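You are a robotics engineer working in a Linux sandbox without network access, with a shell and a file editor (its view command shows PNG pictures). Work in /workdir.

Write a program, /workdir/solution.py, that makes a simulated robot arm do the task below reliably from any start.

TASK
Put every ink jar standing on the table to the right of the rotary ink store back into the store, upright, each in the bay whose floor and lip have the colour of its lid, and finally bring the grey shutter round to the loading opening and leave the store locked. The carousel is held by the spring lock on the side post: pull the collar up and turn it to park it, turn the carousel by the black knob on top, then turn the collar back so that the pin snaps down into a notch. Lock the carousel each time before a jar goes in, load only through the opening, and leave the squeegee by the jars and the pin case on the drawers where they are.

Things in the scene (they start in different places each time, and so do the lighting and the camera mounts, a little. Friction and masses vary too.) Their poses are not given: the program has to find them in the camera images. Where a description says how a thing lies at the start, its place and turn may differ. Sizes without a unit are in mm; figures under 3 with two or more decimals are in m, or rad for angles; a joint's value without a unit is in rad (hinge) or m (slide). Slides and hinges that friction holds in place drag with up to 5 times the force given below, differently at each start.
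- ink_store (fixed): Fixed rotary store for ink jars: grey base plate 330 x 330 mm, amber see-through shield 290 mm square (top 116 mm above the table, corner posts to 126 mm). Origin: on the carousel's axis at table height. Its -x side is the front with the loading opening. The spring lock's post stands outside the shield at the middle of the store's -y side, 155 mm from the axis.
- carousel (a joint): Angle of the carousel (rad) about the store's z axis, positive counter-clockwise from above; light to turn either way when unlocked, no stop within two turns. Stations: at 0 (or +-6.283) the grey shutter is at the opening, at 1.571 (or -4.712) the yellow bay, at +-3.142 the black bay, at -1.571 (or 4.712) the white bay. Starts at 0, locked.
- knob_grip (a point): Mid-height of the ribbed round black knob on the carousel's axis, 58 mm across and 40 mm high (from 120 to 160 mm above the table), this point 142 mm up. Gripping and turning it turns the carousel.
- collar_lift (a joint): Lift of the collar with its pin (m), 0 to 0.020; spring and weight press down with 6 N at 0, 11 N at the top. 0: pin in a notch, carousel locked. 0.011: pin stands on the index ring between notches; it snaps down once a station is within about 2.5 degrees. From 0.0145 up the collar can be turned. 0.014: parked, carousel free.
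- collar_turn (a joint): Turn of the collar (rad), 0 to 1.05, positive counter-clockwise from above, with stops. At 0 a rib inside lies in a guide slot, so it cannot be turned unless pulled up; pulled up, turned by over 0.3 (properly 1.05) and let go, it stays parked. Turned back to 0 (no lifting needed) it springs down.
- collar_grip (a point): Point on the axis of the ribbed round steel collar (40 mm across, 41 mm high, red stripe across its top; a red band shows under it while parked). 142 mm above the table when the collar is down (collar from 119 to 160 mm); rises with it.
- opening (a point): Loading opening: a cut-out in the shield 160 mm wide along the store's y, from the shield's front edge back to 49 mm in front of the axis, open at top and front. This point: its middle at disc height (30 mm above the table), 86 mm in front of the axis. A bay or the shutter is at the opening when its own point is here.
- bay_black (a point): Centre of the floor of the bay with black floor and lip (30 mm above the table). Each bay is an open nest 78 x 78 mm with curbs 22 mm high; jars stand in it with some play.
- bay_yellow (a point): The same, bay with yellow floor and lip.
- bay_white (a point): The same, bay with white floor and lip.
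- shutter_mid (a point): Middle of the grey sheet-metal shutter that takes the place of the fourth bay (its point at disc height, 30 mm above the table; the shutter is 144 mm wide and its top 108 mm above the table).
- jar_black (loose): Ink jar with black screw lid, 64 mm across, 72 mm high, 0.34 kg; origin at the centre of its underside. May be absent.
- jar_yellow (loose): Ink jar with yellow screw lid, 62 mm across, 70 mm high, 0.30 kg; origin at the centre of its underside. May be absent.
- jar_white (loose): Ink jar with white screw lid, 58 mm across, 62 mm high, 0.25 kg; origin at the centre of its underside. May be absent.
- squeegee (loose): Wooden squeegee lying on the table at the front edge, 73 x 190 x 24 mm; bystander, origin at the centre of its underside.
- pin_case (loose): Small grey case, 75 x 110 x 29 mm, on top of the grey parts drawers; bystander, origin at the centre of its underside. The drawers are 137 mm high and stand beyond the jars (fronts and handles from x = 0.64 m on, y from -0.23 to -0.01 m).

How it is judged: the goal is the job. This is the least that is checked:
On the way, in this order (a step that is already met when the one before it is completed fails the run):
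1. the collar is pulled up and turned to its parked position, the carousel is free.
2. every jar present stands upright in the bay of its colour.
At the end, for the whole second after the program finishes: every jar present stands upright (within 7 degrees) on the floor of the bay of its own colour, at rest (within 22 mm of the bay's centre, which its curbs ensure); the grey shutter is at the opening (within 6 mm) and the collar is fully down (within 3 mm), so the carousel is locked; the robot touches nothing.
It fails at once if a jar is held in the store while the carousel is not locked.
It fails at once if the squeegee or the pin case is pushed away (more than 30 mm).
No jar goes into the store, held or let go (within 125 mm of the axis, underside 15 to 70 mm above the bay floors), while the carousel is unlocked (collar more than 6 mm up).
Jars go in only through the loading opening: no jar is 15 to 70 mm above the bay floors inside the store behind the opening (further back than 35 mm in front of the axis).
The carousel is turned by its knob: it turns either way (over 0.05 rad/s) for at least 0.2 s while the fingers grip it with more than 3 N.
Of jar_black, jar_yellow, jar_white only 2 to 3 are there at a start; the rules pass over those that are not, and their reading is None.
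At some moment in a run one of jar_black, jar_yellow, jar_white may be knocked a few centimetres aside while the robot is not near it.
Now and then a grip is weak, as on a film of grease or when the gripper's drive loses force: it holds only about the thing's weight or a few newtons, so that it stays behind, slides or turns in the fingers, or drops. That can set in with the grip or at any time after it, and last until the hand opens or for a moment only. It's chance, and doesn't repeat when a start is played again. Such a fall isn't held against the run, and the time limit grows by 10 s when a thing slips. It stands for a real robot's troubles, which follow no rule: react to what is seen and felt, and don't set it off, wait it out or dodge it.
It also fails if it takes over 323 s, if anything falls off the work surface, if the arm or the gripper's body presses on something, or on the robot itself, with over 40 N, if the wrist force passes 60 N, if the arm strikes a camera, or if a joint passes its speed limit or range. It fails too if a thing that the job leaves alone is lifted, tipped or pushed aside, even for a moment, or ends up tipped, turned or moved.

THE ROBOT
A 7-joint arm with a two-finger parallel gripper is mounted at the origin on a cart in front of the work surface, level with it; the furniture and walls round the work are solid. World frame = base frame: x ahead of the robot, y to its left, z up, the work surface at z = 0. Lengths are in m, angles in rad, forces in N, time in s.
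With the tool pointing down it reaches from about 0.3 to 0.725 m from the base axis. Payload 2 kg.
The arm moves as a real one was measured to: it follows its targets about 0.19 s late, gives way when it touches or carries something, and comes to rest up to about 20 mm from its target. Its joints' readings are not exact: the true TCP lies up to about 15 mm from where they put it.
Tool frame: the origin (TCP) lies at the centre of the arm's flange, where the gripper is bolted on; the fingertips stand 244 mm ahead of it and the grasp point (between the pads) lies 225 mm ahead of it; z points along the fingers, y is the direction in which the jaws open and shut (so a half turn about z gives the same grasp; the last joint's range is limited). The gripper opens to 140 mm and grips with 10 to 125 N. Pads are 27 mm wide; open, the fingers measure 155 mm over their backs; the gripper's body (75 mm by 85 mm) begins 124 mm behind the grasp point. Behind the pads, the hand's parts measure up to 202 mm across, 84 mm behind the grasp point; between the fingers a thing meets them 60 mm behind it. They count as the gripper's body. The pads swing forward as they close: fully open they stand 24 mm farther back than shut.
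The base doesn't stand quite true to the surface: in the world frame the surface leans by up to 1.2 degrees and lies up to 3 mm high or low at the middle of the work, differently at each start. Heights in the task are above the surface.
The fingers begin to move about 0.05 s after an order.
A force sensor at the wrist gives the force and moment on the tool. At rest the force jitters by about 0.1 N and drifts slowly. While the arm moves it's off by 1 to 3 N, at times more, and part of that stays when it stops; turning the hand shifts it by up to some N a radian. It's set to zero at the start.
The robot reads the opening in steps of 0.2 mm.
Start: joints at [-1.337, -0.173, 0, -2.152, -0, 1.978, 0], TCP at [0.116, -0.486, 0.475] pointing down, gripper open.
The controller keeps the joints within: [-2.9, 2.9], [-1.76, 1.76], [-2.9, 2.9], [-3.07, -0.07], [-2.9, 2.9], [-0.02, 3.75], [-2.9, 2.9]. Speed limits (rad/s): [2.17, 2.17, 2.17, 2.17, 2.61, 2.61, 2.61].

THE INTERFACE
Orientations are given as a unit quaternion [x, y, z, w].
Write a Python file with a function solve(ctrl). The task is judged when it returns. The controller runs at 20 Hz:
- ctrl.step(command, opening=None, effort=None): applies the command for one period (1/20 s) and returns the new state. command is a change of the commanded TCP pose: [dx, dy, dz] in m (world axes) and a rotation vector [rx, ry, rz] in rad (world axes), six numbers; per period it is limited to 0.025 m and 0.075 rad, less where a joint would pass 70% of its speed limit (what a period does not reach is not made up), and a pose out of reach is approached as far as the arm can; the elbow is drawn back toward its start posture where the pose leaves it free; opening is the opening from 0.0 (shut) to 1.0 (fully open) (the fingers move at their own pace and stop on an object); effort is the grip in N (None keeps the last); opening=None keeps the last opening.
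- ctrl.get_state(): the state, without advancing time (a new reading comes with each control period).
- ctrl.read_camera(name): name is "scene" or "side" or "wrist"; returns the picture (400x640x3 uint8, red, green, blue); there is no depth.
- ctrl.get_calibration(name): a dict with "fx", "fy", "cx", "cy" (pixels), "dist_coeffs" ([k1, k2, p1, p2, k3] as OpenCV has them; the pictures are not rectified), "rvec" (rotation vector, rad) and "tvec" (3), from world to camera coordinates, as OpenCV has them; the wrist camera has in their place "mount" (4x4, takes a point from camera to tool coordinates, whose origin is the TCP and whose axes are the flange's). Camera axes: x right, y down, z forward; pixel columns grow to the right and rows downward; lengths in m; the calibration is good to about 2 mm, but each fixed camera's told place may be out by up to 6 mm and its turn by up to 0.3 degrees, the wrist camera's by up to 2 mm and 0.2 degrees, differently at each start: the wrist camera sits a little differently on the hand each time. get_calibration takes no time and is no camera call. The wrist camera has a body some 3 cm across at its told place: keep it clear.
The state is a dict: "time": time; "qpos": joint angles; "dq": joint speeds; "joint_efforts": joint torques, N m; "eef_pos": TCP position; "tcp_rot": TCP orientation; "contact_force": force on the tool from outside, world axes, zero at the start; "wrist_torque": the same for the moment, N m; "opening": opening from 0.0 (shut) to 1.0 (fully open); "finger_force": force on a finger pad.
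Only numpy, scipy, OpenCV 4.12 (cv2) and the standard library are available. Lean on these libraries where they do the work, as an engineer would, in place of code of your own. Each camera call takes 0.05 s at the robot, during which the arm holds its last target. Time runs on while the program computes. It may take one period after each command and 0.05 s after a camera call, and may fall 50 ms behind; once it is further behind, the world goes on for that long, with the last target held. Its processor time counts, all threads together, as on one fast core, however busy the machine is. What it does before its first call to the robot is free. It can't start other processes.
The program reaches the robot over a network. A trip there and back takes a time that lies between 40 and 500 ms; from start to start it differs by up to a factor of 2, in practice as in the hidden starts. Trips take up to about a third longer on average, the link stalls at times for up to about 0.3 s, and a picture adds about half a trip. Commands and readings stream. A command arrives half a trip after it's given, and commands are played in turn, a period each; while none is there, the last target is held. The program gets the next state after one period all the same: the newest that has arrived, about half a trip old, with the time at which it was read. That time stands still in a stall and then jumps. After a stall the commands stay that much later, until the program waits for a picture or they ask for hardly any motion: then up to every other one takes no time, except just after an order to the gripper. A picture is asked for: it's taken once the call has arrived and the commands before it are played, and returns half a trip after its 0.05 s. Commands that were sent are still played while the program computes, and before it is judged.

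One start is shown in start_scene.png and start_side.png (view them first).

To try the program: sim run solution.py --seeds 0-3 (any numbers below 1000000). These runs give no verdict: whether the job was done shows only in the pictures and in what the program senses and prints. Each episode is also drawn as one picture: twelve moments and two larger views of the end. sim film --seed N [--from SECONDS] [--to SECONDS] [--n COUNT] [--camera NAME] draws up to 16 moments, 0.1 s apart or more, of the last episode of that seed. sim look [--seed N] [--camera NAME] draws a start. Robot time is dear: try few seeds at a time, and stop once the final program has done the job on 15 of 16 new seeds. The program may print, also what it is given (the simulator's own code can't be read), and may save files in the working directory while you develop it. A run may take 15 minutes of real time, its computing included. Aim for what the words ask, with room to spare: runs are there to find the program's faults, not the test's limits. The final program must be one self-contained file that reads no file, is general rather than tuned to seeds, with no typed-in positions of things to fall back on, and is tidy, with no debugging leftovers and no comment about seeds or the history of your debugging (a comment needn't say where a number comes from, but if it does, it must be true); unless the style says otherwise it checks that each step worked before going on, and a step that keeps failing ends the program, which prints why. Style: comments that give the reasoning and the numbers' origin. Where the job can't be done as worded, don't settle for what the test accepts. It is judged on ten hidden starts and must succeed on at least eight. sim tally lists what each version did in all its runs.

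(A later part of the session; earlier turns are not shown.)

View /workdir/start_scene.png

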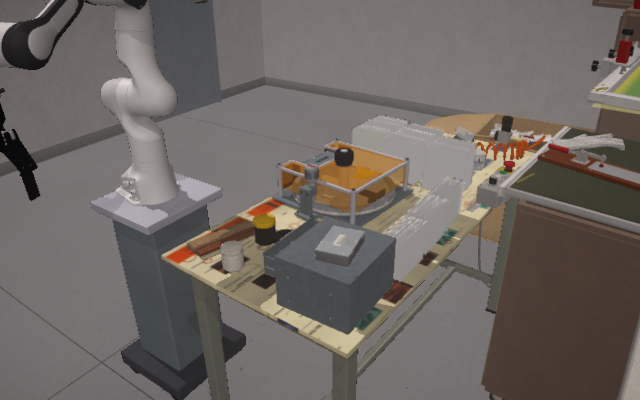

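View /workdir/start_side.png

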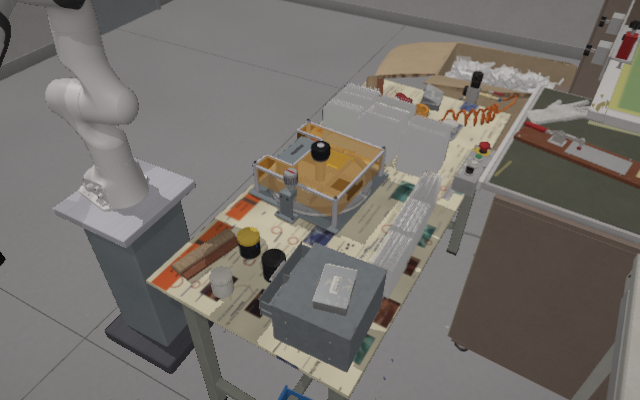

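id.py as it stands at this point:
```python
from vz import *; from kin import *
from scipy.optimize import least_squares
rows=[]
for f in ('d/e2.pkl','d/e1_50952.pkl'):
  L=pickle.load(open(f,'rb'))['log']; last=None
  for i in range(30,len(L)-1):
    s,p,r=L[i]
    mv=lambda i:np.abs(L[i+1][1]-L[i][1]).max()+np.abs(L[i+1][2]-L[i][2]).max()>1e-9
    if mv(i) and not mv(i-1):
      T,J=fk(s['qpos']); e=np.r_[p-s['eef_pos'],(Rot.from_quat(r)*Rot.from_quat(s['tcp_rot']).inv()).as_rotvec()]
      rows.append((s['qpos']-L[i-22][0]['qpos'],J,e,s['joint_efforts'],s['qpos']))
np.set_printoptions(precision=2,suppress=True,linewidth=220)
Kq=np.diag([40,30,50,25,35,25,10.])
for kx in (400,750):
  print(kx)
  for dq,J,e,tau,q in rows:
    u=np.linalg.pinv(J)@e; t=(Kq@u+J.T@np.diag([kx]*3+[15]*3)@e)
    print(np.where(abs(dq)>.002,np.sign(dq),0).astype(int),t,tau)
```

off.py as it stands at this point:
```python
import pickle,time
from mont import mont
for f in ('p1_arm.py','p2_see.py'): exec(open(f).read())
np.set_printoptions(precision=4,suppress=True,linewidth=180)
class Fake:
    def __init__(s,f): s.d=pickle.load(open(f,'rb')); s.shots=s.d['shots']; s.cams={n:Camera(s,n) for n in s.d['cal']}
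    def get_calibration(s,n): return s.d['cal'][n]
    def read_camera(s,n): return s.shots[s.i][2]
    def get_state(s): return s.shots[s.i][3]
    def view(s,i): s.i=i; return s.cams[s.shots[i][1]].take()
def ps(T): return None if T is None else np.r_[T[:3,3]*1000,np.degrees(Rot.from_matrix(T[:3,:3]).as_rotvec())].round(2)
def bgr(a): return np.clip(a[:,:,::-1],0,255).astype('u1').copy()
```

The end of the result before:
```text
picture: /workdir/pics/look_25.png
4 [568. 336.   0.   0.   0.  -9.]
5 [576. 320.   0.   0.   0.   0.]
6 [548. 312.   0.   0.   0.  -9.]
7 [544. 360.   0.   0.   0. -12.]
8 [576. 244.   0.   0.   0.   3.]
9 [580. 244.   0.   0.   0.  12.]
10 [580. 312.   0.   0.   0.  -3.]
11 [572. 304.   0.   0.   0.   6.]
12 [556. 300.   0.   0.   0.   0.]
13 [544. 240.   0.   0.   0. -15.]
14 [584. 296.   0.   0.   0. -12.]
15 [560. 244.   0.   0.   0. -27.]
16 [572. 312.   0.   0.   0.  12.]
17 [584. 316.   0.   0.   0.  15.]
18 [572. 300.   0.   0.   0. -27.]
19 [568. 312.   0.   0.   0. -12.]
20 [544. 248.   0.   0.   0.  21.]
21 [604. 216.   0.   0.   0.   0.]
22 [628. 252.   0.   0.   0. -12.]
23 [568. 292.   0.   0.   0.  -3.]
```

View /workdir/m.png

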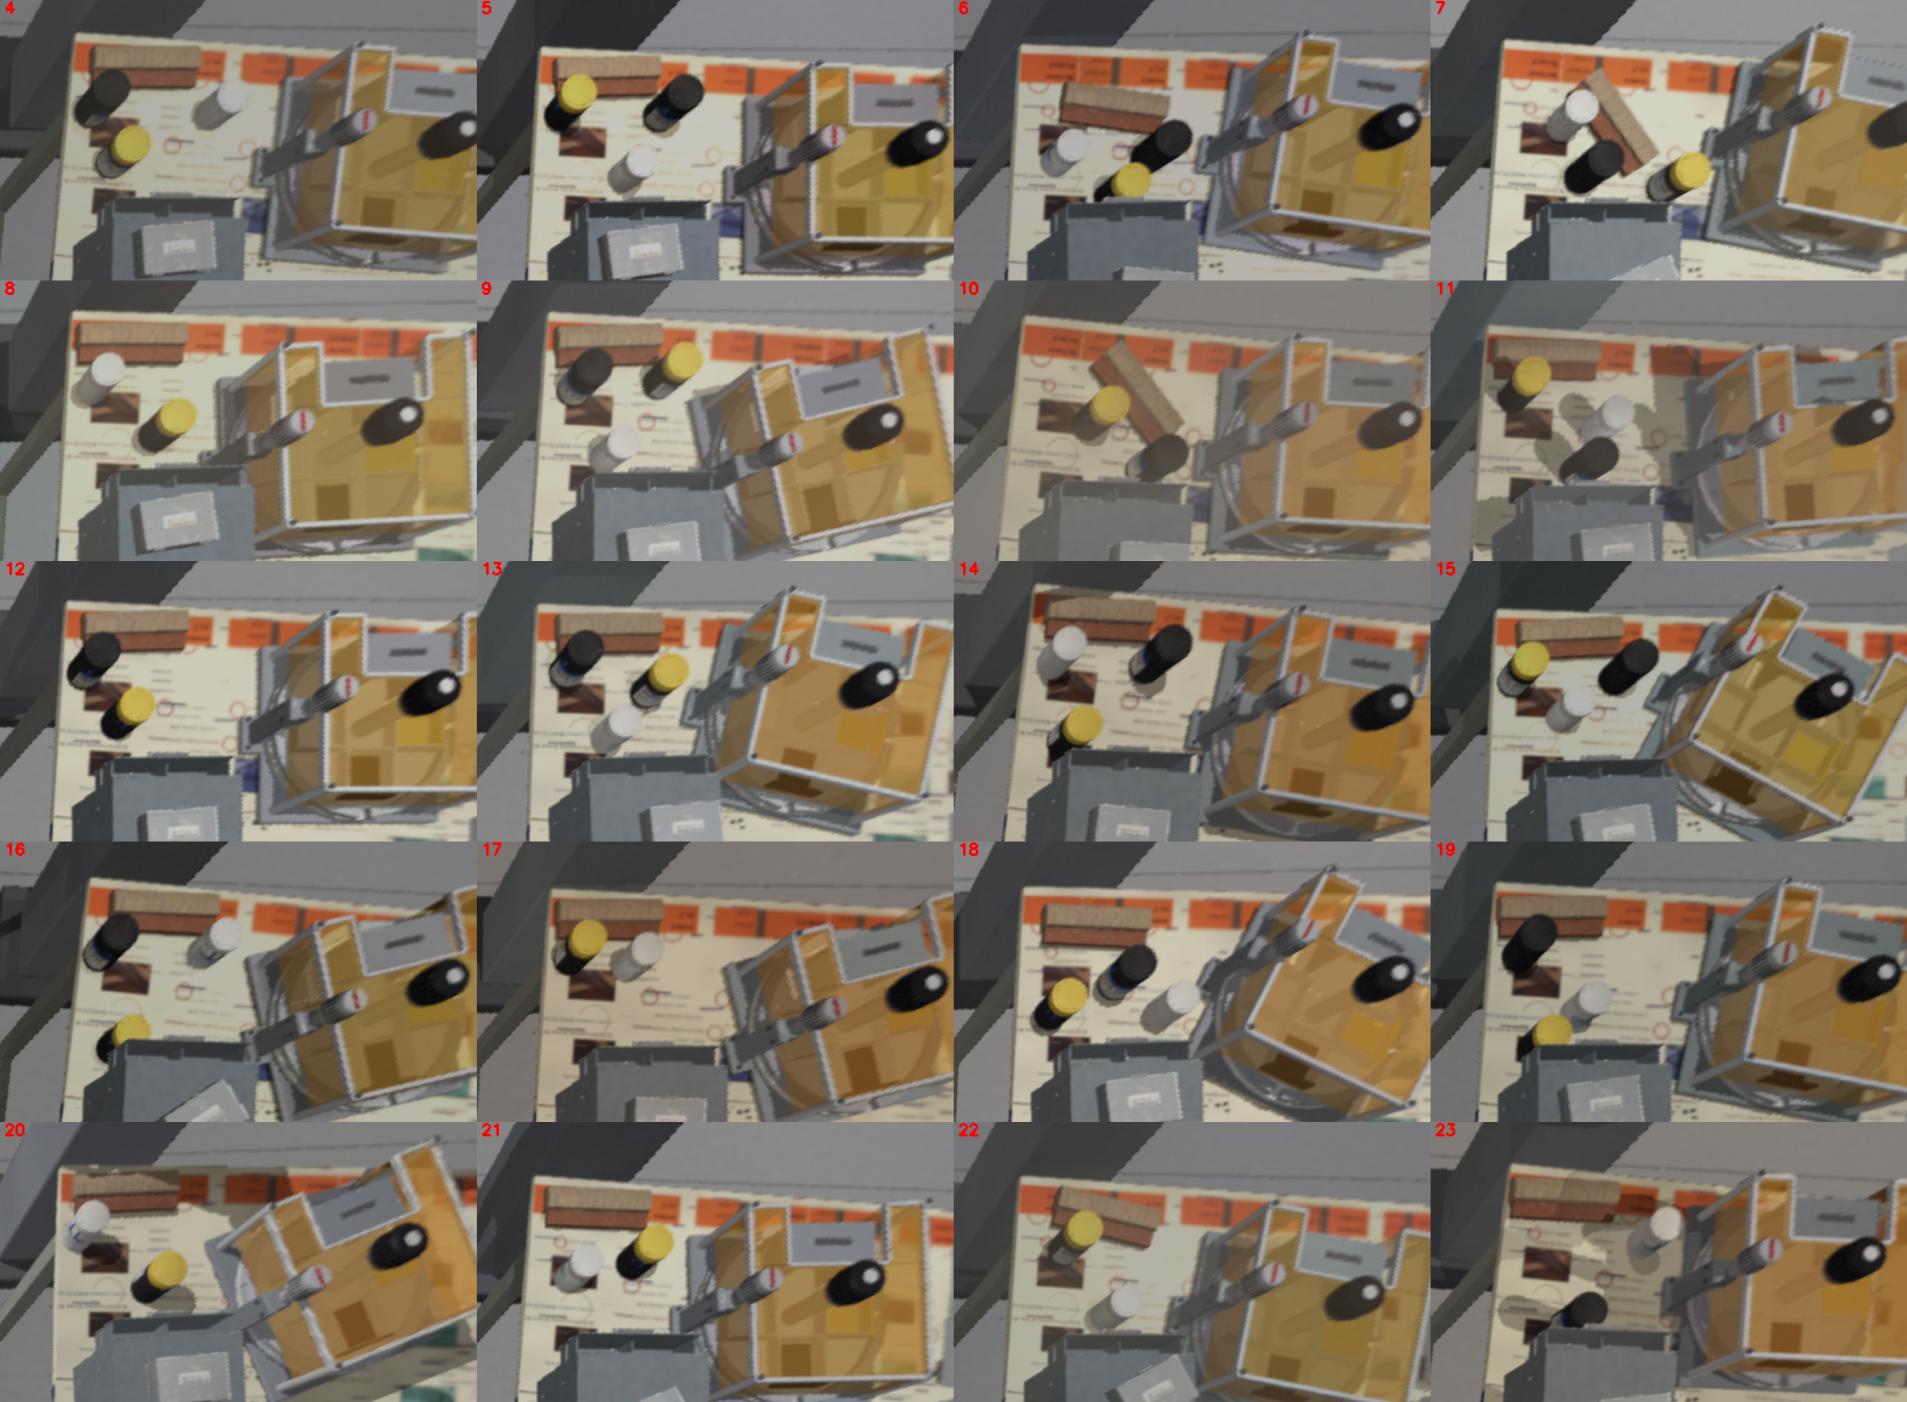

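```bash
cd /workdir; for s in $(seq 4 23); do sim look --seed $s --camera wrist; done | tail -1; python3 -c "
from off import *
out=[]
for k in range(26,46):
  im=cv2.imread(f'pics/look_{k}.png'); print(k-22,im[100:140,300:380].mean((0,1))[::-1].round(),im[310:330,440:460].mean((0,1))[::-1].round(),im[300:320,70:90].mean((0,1))[::-1].round(),im[100:140,300:380].std((0,1)).round(1)); cv2.putText(im,str(k-22),(5,35),0,1.2,(0,0,255),2); out.append(im)
mont(out,'m.png',5,.55)
"
```

View /workdir/m.png

```text
picture: /workdir/pics/look_45.png
4 [135. 138. 143.] [26. 27. 28.] [17. 18. 18.] [1.2 1.1 1.1]
5 [146. 152. 159.] [19. 18. 20.] [16. 16. 17.] [1.2 1.2 1.2]
6 [127. 128. 130.] [16. 16. 18.] [16. 16. 16.] [1.1 1.1 1.1]
7 [130. 130. 133.] [15. 15. 16.] [15. 15. 16.] [1.2 1.1 1.1]
8 [141. 145. 156.] [18. 18. 19.] [18. 18. 19.] [1.2 1.2 1.2]
9 [134. 135. 139.] [30. 30. 31.] [21. 22. 21.] [1.2 1.1 1.1]
10 [132. 130. 126.] [19. 18. 20.] [18. 18. 19.] [1.2 1.  1.2]
11 [143. 141. 143.] [23. 23. 25.] [18. 18. 18.] [1.1 1.2 1.2]
12 [148. 150. 154.] [18. 19. 20.] [17. 17. 18.] [1.2 1.2 1.2]
13 [143. 145. 146.] [28. 28. 29.] [27. 27. 27.] [1.2 1.2 1.2]
14 [128. 127. 127.] [31. 31. 32.] [16. 16. 18.] [1.2 1.1 1.2]
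15 [130. 132. 136.] [28. 29. 30.] [26. 26. 25.] [1.1 1.1 1.1]
16 [133. 136. 140.] [32. 32. 34.] [21. 22. 21.] [1.2 1.1 1.1]
17 [142. 146. 139.] [19. 19. 19.] [17. 17. 18.] [1.  1.2 1.2]
18 [132. 131. 128.] [18. 18. 18.] [18. 18. 18.] [1.  1.2 1.1]
19 [149. 149. 151.] [19. 19. 20.] [18. 17. 19.] [1.2 1.2 1.2]
20 [129. 129. 129.] [23. 24. 25.] [21. 21. 22.] [1.1 1.2 1.1]
21 [148. 148. 149.] [18. 18. 19.] [16. 17. 18.] [1.2 1.2 1.2]
22 [130. 133. 139.] [16. 16. 17.] [16. 16. 17.] [1.2 1.1 1.1]
23 [147. 143. 138.] [27. 26. 28.] [26. 26. 28.] [1.2 1.  1.3]
```

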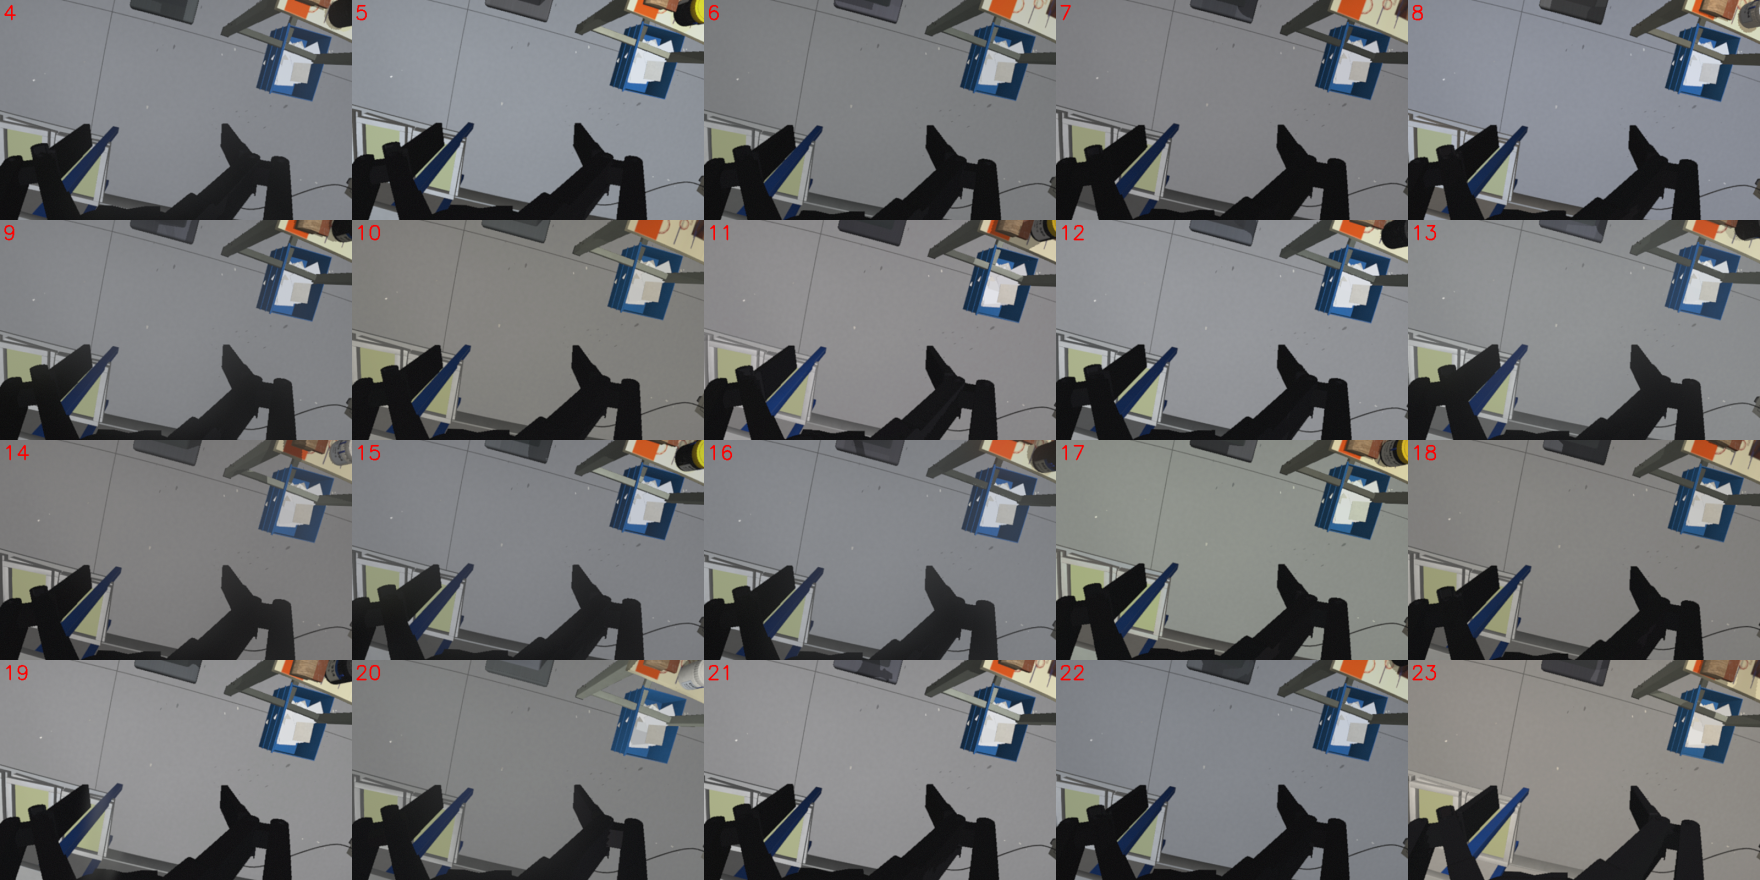

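```bash
cd /workdir; cat > p3_det.py <<'E'


STATIONS = {"shutter": 0.0, "yellow": np.pi / 2, "black": np.pi, "white": 3 * np.pi / 2}


def carousel_edges():
    """Points on the carousel's straight edges at angle 0, and their normals."""
    def box(near, far, half_width, z):
        corners = np.array([(-far, -half_width), (-near, -half_width),
                            (-near, half_width), (-far, half_width)]) * MM
        return edge_points(corners, z, 5 * MM, 3 * MM)

    # Measured in wrist pictures: the shutter's top and label; a bay's coloured floor and curbs.
    shutter = [box(50, 120, 71.5, 0.108), box(82.5, 92.5, 30, 0.108)]
    bay = [box(49, 123, 37, BAY_FLOOR), box(47, 125, 39, CURB_TOP), box(43, 130, 43, CURB_TOP)]
    parts = [(apply(spin(-angle), points), apply(spin(-angle), normals))
             for name, angle in STATIONS.items()
             for points, normals in (shutter if name == "shutter" else bay)]
    return tuple(np.vstack(column) for column in zip(*parts))


def find_carousel_angle(view):
    """The carousel's angle, from a view in the store's frame."""
    def turned(points, angles):
        flat = (points[:, 0] + 1j * points[:, 1]) * np.exp(1j * angles)[:, None]
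        return np.stack([flat.real, flat.imag, np.broadcast_to(points[:, 2], flat.shape)], -1)

    # Roughly: of the four places only the yellow and the black bay (or their jars) give back
    # little blue, under the amber as well as in the opening.
    logs = np.log(view.image + 15)
    grid = np.mgrid[-116:-55:10, -30:31:10].reshape(2, -1).T * MM
    patch = np.c_[grid, np.full(len(grid), CURB_TOP)]
    angles = np.radians(np.arange(0, 360, 3))
    blue = {name: view.sample(turned(patch, angles - station), logs)[..., 2].mean(1)
            for name, station in STATIONS.items()}
    rough = angles[np.argmax(blue["white"] + blue["shutter"] - blue["yellow"] - blue["black"])]

    # Finely: the angle at which most of the carousel's edges lie on edges in the picture.
    points, normals = carousel_edges()
    for half, step in ((36, 1.0), (2, 0.25)):
        angles = rough + np.radians(np.arange(-half, half + step / 2, step))
        one, other = (view.sample(turned(points + side * MM * normals, angles), logs)
                      for side in (1, -1))
        scores = np.minimum(np.abs(one - other).mean(-1), 0.12).mean(1)
        view.sc = getattr(view, 'sc', scores)
        rough = angles[0] + np.radians(step) * peak_places(scores[None])[0][0]
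    return wrap(rough)


# ---------------------------------------------------------------- the jars

JARS = {"yellow": (0.062, 0.070, 0.30), "black": (0.064, 0.072, 0.34),
        "white": (0.058, 0.062, 0.25)}       # across, height, mass


def lid_coloured(rgb, colour):
    """Loose test of pixels against a lid's colour, in light or shade."""
    red, green, blue = np.moveaxis(rgb, -1, 0)
    if colour == "yellow":
        return (warmth(rgb) > 0.22) & (green - blue > 0.6 * (red - blue))
    if colour == "black":
        return (rgb.max(-1) < 105) & (rgb.max(-1) - rgb.min(-1) < 20) & (green > 5)
    return (green > 85) & (np.abs(warmth(rgb)) < 0.055)


def find_lids(view, colour, centre, half, base=0.0):
    """Likely places (score, xy) of a standing jar's lid in a square, best first."""
    across, height, _ = JARS[colour]
    cell, pad = 2 * MM, 20
    image, axis = view.top_view([*centre, base + height], half + pad * cell, cell)
    radius = across / 2 / cell
    disc = cv2.circle(np.zeros((2 * pad + 1,) * 2, np.float32), (pad, pad), round(radius - 2), 1, -1)
    filled = cv2.filter2D(lid_coloured(image, colour).astype(np.float32), -1, disc / disc.sum())
    cells = np.argwhere(filled[pad:-pad, pad:-pad] > 0.8) + pad
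    if not len(cells):
        return []
    # Of the discs that have the colour, a lid is one with a change of colour all round its rim.
    logs = np.log(image + 15)
    scores = np.zeros(len(cells))
    directions = np.exp(2j * np.pi * np.arange(32) / 32).view(float).reshape(-1, 2)
    for direction in directions:
        inner, outer = (logs[tuple((cells + np.round((radius + d) * direction).astype(int)).T)]
                        for d in (-1.5, 1.5))
        scores += np.minimum(np.abs(inner - outer).max(1) / 0.2, 1) / len(directions)
    found = []
    while scores.max() > 0.5 and len(found) < 4:
        best = cells[scores.argmax()]
        found.append((scores.max(), np.asarray(centre) + axis[best]))
        scores[np.linalg.norm(cells - best, axis=1) < 1.5 * radius] = 0
    return found
E
sed -i "s/'p2_see.py')/'p2_see.py','p3_det.py')/" off.py
python3 -c "
from off import *
F=Fake('d/e3_81c4.pkl'); S=pose(Rot.from_rotvec(np.radians([.4,-1.7,6.7])),(.5767,.2689,.013))
for i in (3,5,7,9,13,15,19,21,23):
  v=F.view(i); T=fit_store(v,S); w=v.in_frame(T); t=time.time(); a=find_carousel_angle(w); k=w.sc.argmax(); print(i,np.degrees(a).round(2),k-36,w.sc.max().round(3),np.r_[w.sc[:max(k-4,0)],w.sc[k+5:]].max().round(3),time.time()-t)
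for f,idx in (('d/e3_81c4.pkl',[1]),('d/e1_50952.pkl',[2,11])):
 F=Fake(f)
 for i in idx:
  for c in JARS:
   t=time.time(); print(i,c,find_lids(F.view(i),c,(.5,-.12),.22,.01),time.time()-t)
"
cat p1_arm.py p2_see.py p3_det.py rec.py - > e4.py <<'E'
def solve(c):
    c=Rec(c)
    try: run(c)
    finally: c.save('e4')
def run(c):
    side,wrist=Camera(c,'side'),Camera(c,'wrist'); a=Arm(c); c.arm=a
    S=match_store(side.take(),(.5,0),.4)
    a.move(hand_down((.56,-.13,.30),0)); a.settle(4*MM); c.tag='survey'; sv=wrist.take()
    a.move(S@hand_down((.01,0,.26),0)); a.settle(4*MM); c.tag='store'; v=wrist.take()
    S=fit_store(v,match_store(v,S[:3,3],.06)); w=v.in_frame(S)
    print('LOOK %.1f'%a.time,ps(S),np.array(v.quality),find_stripe(w),find_carousel_angle(w))
    for col in JARS:
        f=find_lids(sv,col,(.5,-.12),.2,S[2,3]); print(col,f)
        f=[x for x in f if x[1][0]<.63 and x[1][1]<S[1,3]-.2]
        if f and f[0][0]>.6:
            a.move(hand_down((f[0][1][0]+.05,f[0][1][1]-.02,.22),0)); a.settle(4*MM); c.tag=col; wrist.take()
E
sim run e4.py --seeds 7,14,16,20,23,18
```

```text
3 0.09 0 0.087 0.051 0.014435768127441406
5 0.16 0 0.085 0.051 0.01347970962524414
7 28.75 -1 0.075 0.048 0.011955976486206055
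9 28.81 -1 0.076 0.048 0.013087749481201172
13 90.29 0 0.082 0.057 0.011808156967163086
15 90.33 0 0.082 0.056 0.010753870010375977
19 -179.76 0 0.086 0.058 0.014075517654418945
21 -89.48 0 0.084 0.057 0.011658906936645508
23 -43.86 -2 0.08 0.052 0.014715194702148438
1 yellow [(np.float64(1.0), array([ 0.582, -0.142]))] 0.015331506729125977
1 black [(np.float64(0.9992464184761047), array([ 0.558, -0.028])), (np.float64(0.7665991932153702), array([ 0.564, -0.328])), (np.float64(0.7627971693873405), array([ 0.682, -0.058])), (np.float64(0.7239928543567657), array([0.564, 0.03 ]))] 0.03427553176879883
1 white [(np.float64(0.507441446185112), array([ 0.28 , -0.156]))] 0.03864884376525879
2 yellow [] 0.013543128967285156
2 black [(np.float64(0.9863637387752533), array([ 0.446, -0.21 ])), (np.float64(0.7708063572645187), array([0.532, 0.092])), (np.float64(0.7459742352366447), array([ 0.574, -0.336])), (np.float64(0.6654178202152252), array([ 0.682, -0.206]))] 0.027432680130004883
2 white [(np.float64(0.757970318198204), array([ 0.52, -0.03]))] 0.03847336769104004
11 yellow [] 0.01314091682434082
11 black [(np.float64(0.9890609532594681), array([ 0.448, -0.208])), (np.float64(0.749533087015152), array([0.53 , 0.088])), (np.float64(0.6704103946685791), array([ 0.686, -0.2  ])), (np.float64(0.6647932752966881), array([ 0.598, -0.326]))] 0.030464649200439453
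11 white [(np.float64(0.8370641320943832), array([ 0.522, -0.028]))] 0.029385805130004883
seed 7: ran (14.06 s, 0.1 s of it while the program computed)
  peaks (forces smoothed over 0.04 s; joint_speed as a share of its limit): {'wrist_N': 1.68, 'joint_speed': 0.3}
  printed:
    LOOK 6.8 [544.6 325.6  16.8   0.9  -2.4 -10.8] [136.    139.      0.247] (np.float64(-0.000451575249244357), np.float64(-0.005353294117927732)) -0.003523893096418984
    yellow [(np.float64(1.0), array([0.574, 0.044]))]
    black [(np.float64(1.0), array([ 0.554, -0.102])), (np.float64(0.6727696284651756), array([0.694, 0.03 ]))]
    white [(np.float64(0.8091956526041031), array([ 0.466, -0.134])), (np.float64(0.6894107758998871), array([0.528, 0.062])), (np.float64(0.6390953660011292), array([ 0.444, -0.202])), (np.float64(0.6157004535198212), array([ 0.664, -0.142]))]
    saved d/e4_7a97.pkl
seed 14: ran (15.04 s, 0.12 s of it while the program computed)
  peaks (forces smoothed over 0.04 s; joint_speed as a share of its limit): {'wrist_N': 1.58, 'joint_speed': 0.42}
  printed:
    LOOK 6.8 [589.7 249.8  10.7  -1.   -2.3  -7.7] [142.    144.      0.227] (np.float64(-0.0006139113703050036), np.float64(-0.0006584802784708188)) 0.0052312976536246225
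    yellow [(np.float64(1.0), array([ 0.588, -0.176]))]
    black [(np.float64(0.9998065531253815), array([ 0.454, -0.04 ])), (np.float64(0.7137867510318756), array([ 0.618, -0.01 ])), (np.float64(0.6473224759101868), array([0.554, 0.052])), (np.float64(0.5571841597557068), array([0.67 , 0.008]))]
    white [(np.float64(0.8340336829423904), array([ 0.452, -0.206]))]
    saved d/e4_e6ae.pkl
seed 16: ran (14.51 s, 0.17 s of it while the program computed)
  peaks (forces smoothed over 0.04 s; joint_speed as a share of its limit): {'wrist_N': 1.45, 'joint_speed': 0.44}
  printed:
    LOOK 6.4 [567.6 252.1  14.1  -1.1  -1.4  15.5] [142.    144.      0.201] (np.float64(-0.0006627499431413331), np.float64(0.002358378982410425)) 0.0011365307178281547
    yellow [(np.float64(1.0), array([ 0.622, -0.186]))]
    black [(np.float64(0.9984951093792915), array([ 0.454, -0.22 ])), (np.float64(0.5150550529360771), array([0.698, 0.034]))]
    white [(np.float64(0.811847597360611), array([ 0.446, -0.138])), (np.float64(0.755216971039772), array([ 0.448, -0.03 ])), (np.float64(0.7236737012863159), array([0.672, 0.08 ])), (np.float64(0.6812601387500763), array([0.556, 0.054]))]
    saved d/e4_6572.pkl
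seed 20: ran (12.3 s, 0.06 s of it while the program computed)
  peaks (forces smoothed over 0.04 s; joint_speed as a share of its limit): {'wrist_N': 1.71, 'joint_speed': 0.23}
  printed:
    LOOK 6.3 [577.4 225.3  11.1  -1.9  -2.3  19.7] [143.    145.      0.202] (np.float64(-0.0007604577178310923), np.float64(-9.248563990382763e-05)) -0.0034585023162496675
    yellow [(np.float64(1.0), array([ 0.55 , -0.092]))]
    black [(np.float64(0.6552727520465851), array([0.678, 0.024])), (np.float64(0.5812968909740448), array([0.696, 0.08 ]))]
    white [(np.float64(0.9016716182231903), array([ 0.448, -0.218])), (np.float64(0.872040256857872), array([0.642, 0.08 ])), (np.float64(0.6800725311040878), array([0.606, 0.04 ])), (np.float64(0.6296328604221344), array([0.492, 0.03 ]))]
    saved d/e4_a9c3.pkl
seed 23: ran (11.95 s)
  peaks (forces smoothed over 0.04 s; joint_speed as a share of its limit): {'wrist_N': 1.45, 'joint_speed': 0.42}
  printed:
    LOOK 6.0 [545.9 253.4  13.5  -0.8  -1.9  -0.4] [142.    144.      0.205] (np.float64(-0.0007153023220107524), np.float64(-0.0009843784931717892)) -0.012783181099628838
    yellow []
    black [(np.float64(1.0), array([ 0.602, -0.126])), (np.float64(0.7633155286312103), array([0.668, 0.022])), (np.float64(0.728823259472847), array([0.534, 0.066])), (np.float64(0.5836397707462311), array([0.636, 0.07 ]))]
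    white [(np.float64(0.9063739329576492), array([0.448, 0.004]))]
    saved d/e4_7068.pkl
seed 18: ran (14.77 s, 0.07 s of it while the program computed)
  peaks (forces smoothed over 0.04 s; joint_speed as a share of its limit): {'wrist_N': 1.88, 'joint_speed': 0.41}
  printed:
    LOOK 6.5 [583.4 261.5  14.8   0.1  -2.6 -27.9] [138.    140.      0.242] (np.float64(-0.0005689951975129393), np.float64(0.0)) -0.004703923065657811
    yellow [(np.float64(1.0), array([ 0.548, -0.198]))]
    black [(np.float64(1.0), array([ 0.498, -0.084])), (np.float64(0.8803114742040634), array([0.512, 0.076])), (np.float64(0.707719050347805), array([0.668, 0.018]))]
    white [(np.float64(0.826522946357727), array([0.558, 0.002]))]
    saved d/e4_5762.pkl
seed 7 drawn, picture: /workdir/pics/film_11_7.png
seed 14 drawn, picture: /workdir/pics/film_11_14.png
seed 16 drawn, picture: /workdir/pics/film_11_16.png
seed 18 drawn, picture: /workdir/pics/film_11_18.png
seed 20 drawn, picture: /workdir/pics/film_11_20.png
seed 23 drawn, picture: /workdir/pics/film_11_23.png
6 run
```

```bash
cd /workdir; python3 -c "
from off import *
out=[]
for n in '7a97 e6ae 6572 a9c3 7068 5762'.split():
  F=Fake(f'd/e4_{n}.pkl'); r=[s for s in F.shots if 'survey' in s[0] or 'white' in s[0]]+[s for s in F.shots if 'black' in s[0] or 'yellow' in s[0]][-1:]
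  out+=[bgr(s[2]) for s in r]
mont(out[:9],'m.png',3);mont(out[9:],'m2.png',3)
"
```

View /workdir/m.png

View /workdir/m2.png

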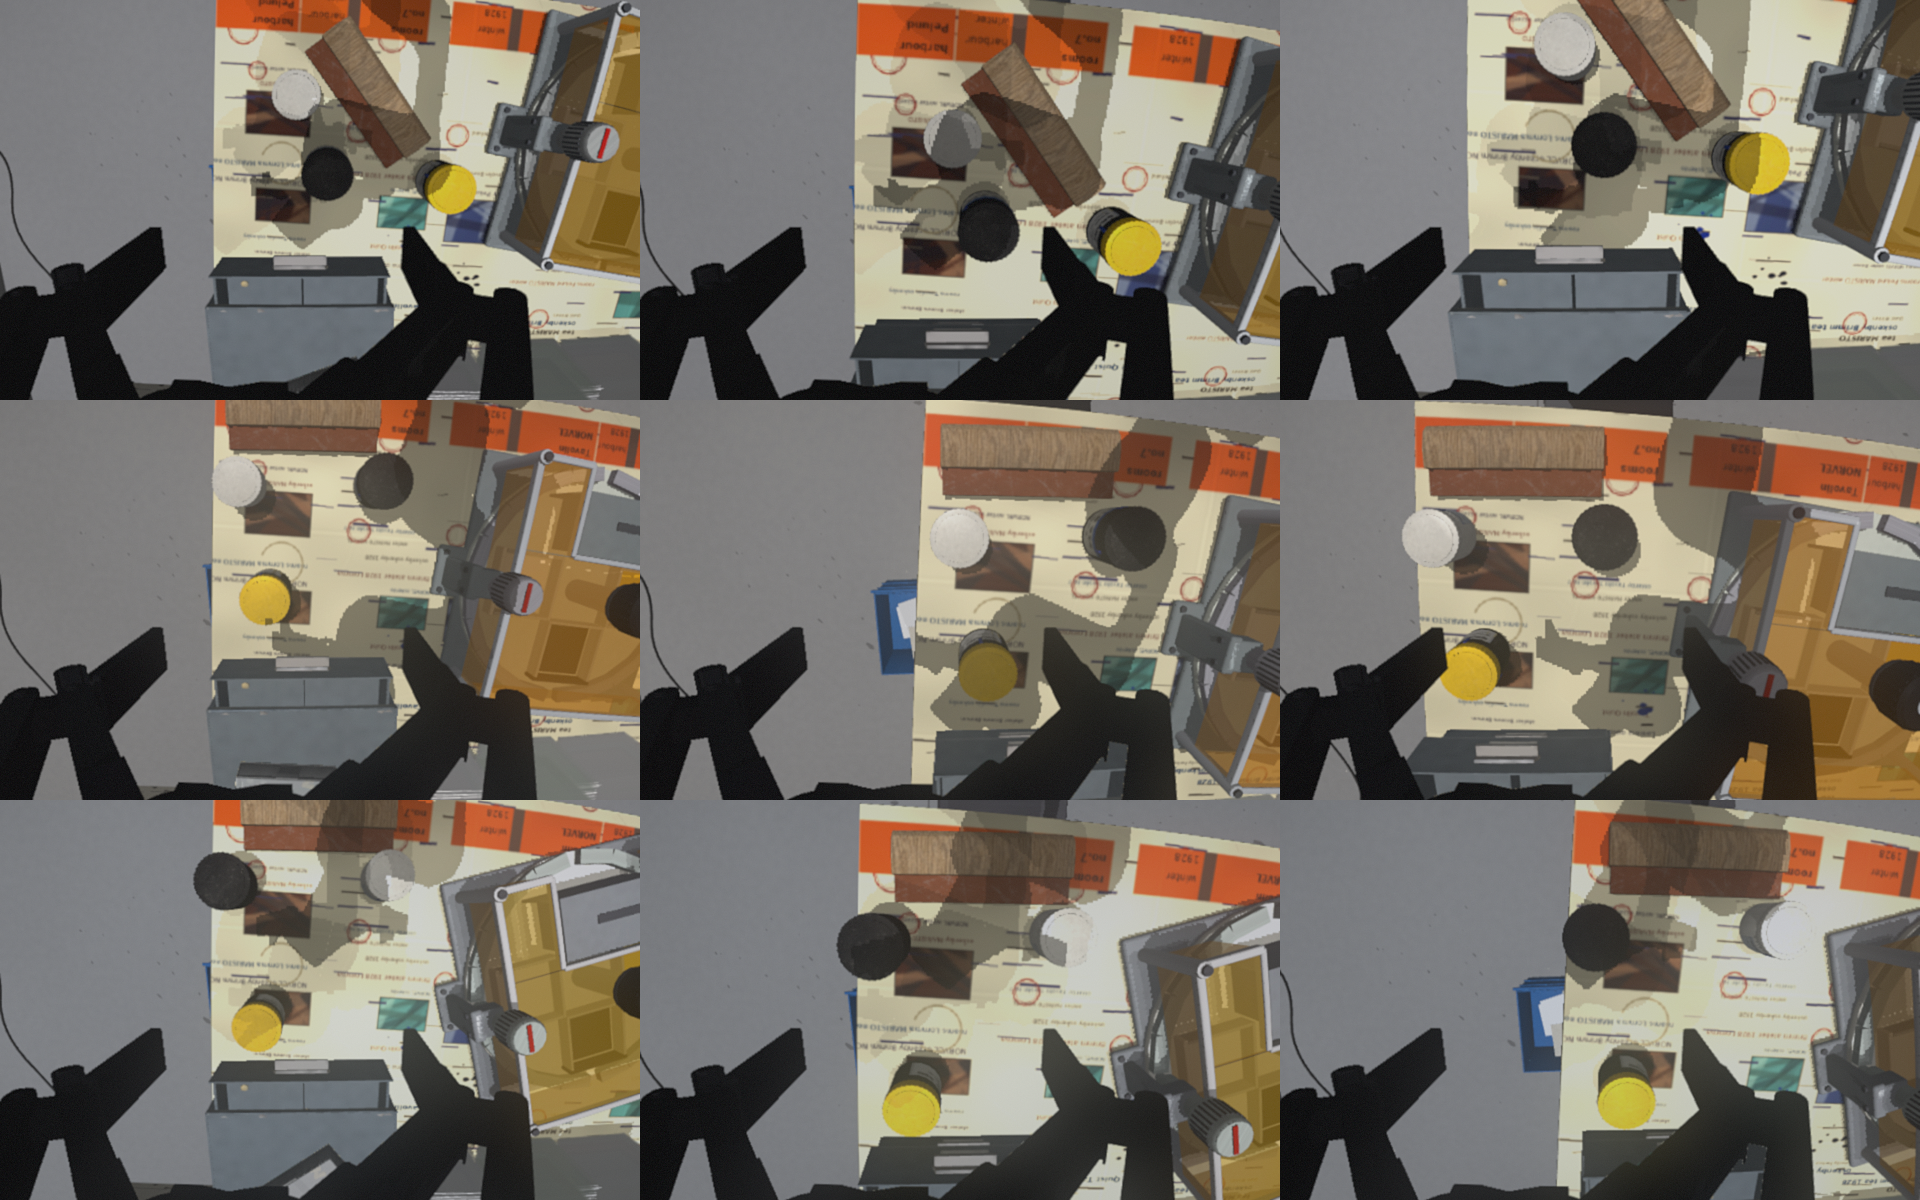

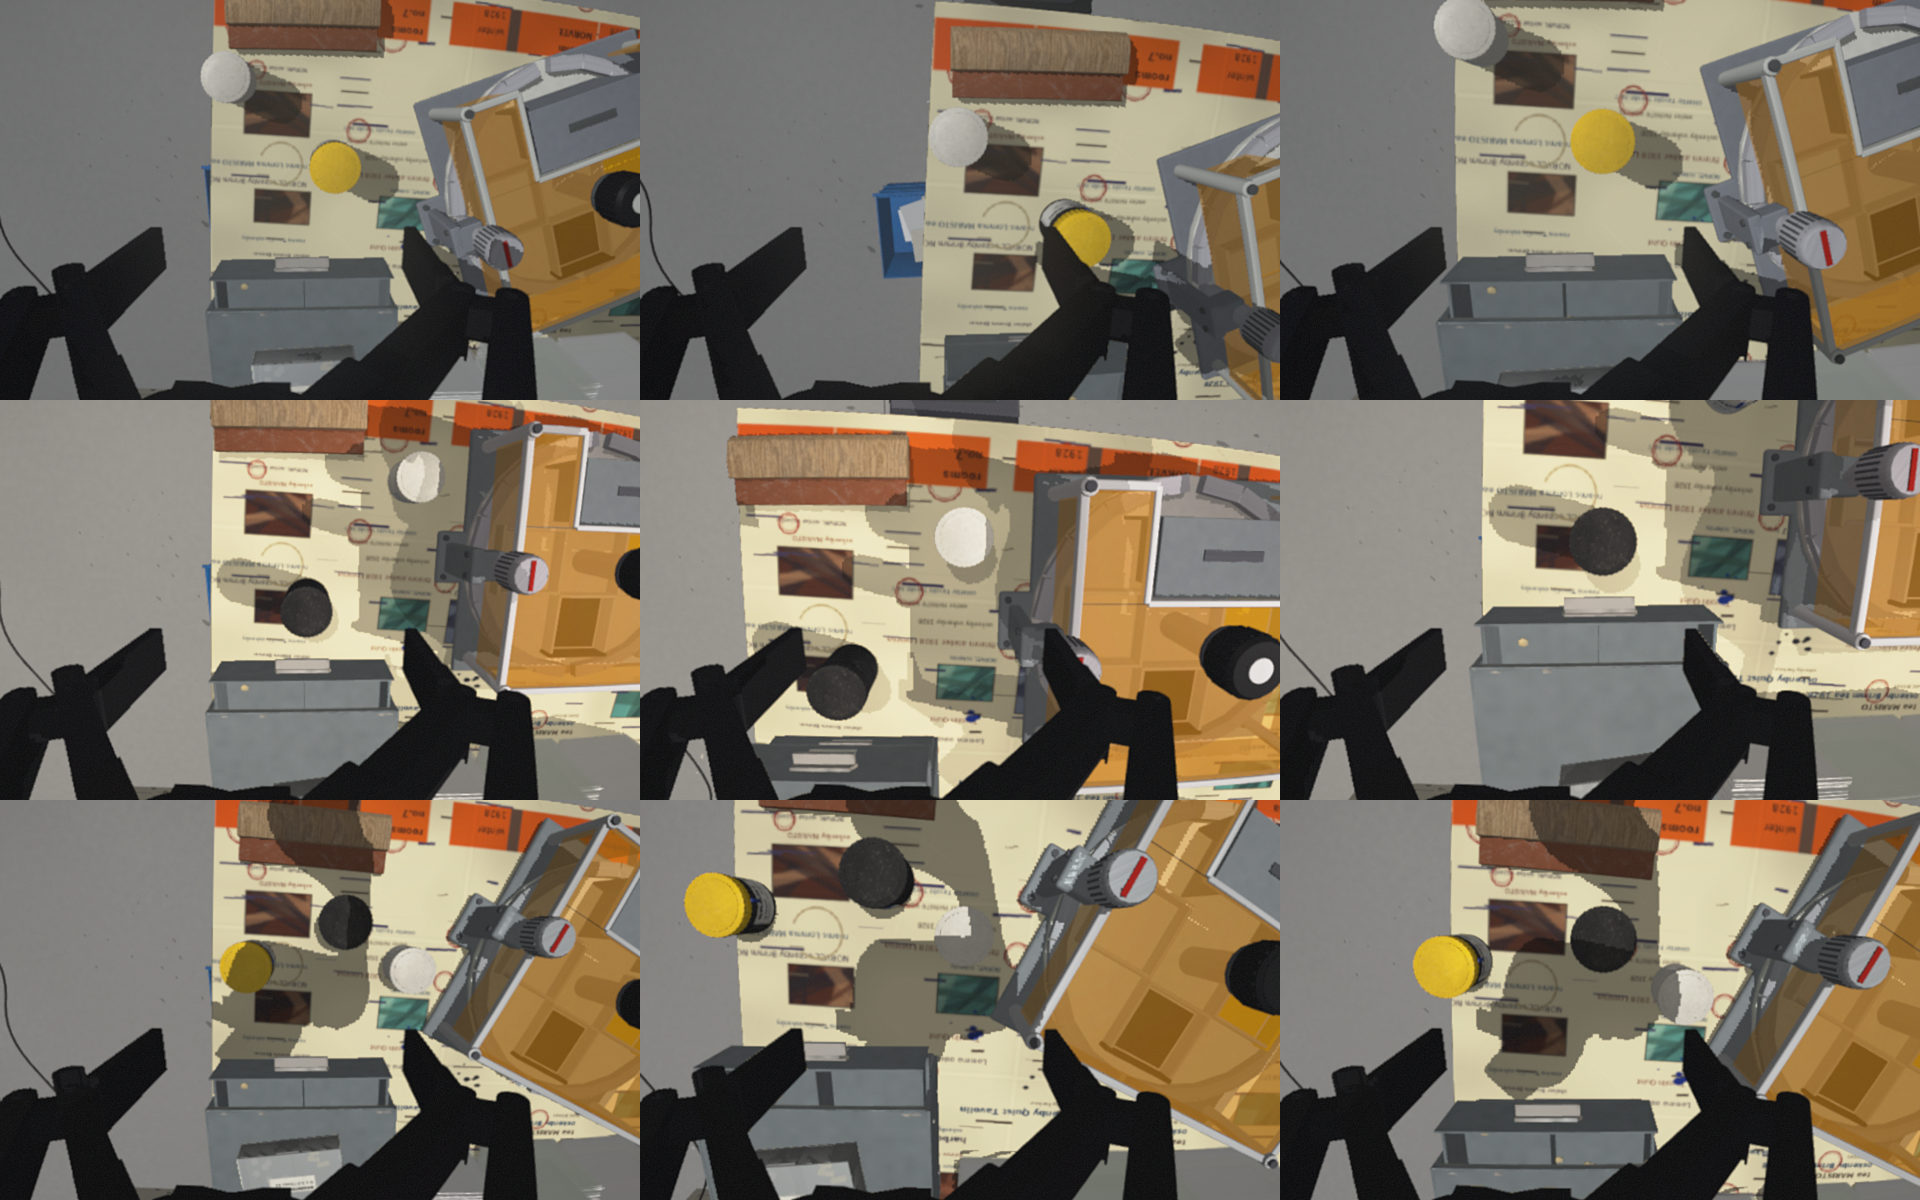

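```bash
cd /workdir; python3 -c "
from off import *
F=Fake('d/e2.pkl'); out=[]
for i in (0,1,2,3,4,5):
  v=F.view(i); st=F.shots[i][3]; T=pose(Rot.from_quat(st['tcp_rot']),st['eef_pos'])@TCP_TO_GRASP; w=v.in_frame(T)
  Z,Y=np.mgrid[.03:-.13:-.0004,-.12:.12:.0004]; im=bgr(w.sample(np.stack([Z*0-.0135,Y,Z],-1))*1.5)
  for k in range(-120,121,20): c=int(300+k*2.5); cv2.line(im,(c,0),(c,400),(0,0,255)); cv2.putText(im,str(k),(c,12),0,.35,(255,0,0))
  for k in range(20,-121,-20): c=int((30-k)*2.5); cv2.line(im,(0,c),(600,c),(0,0,255)); cv2.putText(im,str(k),(0,c),0,.35,(255,0,0))
  cv2.putText(im,'%.0f'%(st['opening']*140),(280,40),0,.7,(0,255,0),2); out.append(im)
mont(out,'m.png',3)
"
```

View /workdir/m.png

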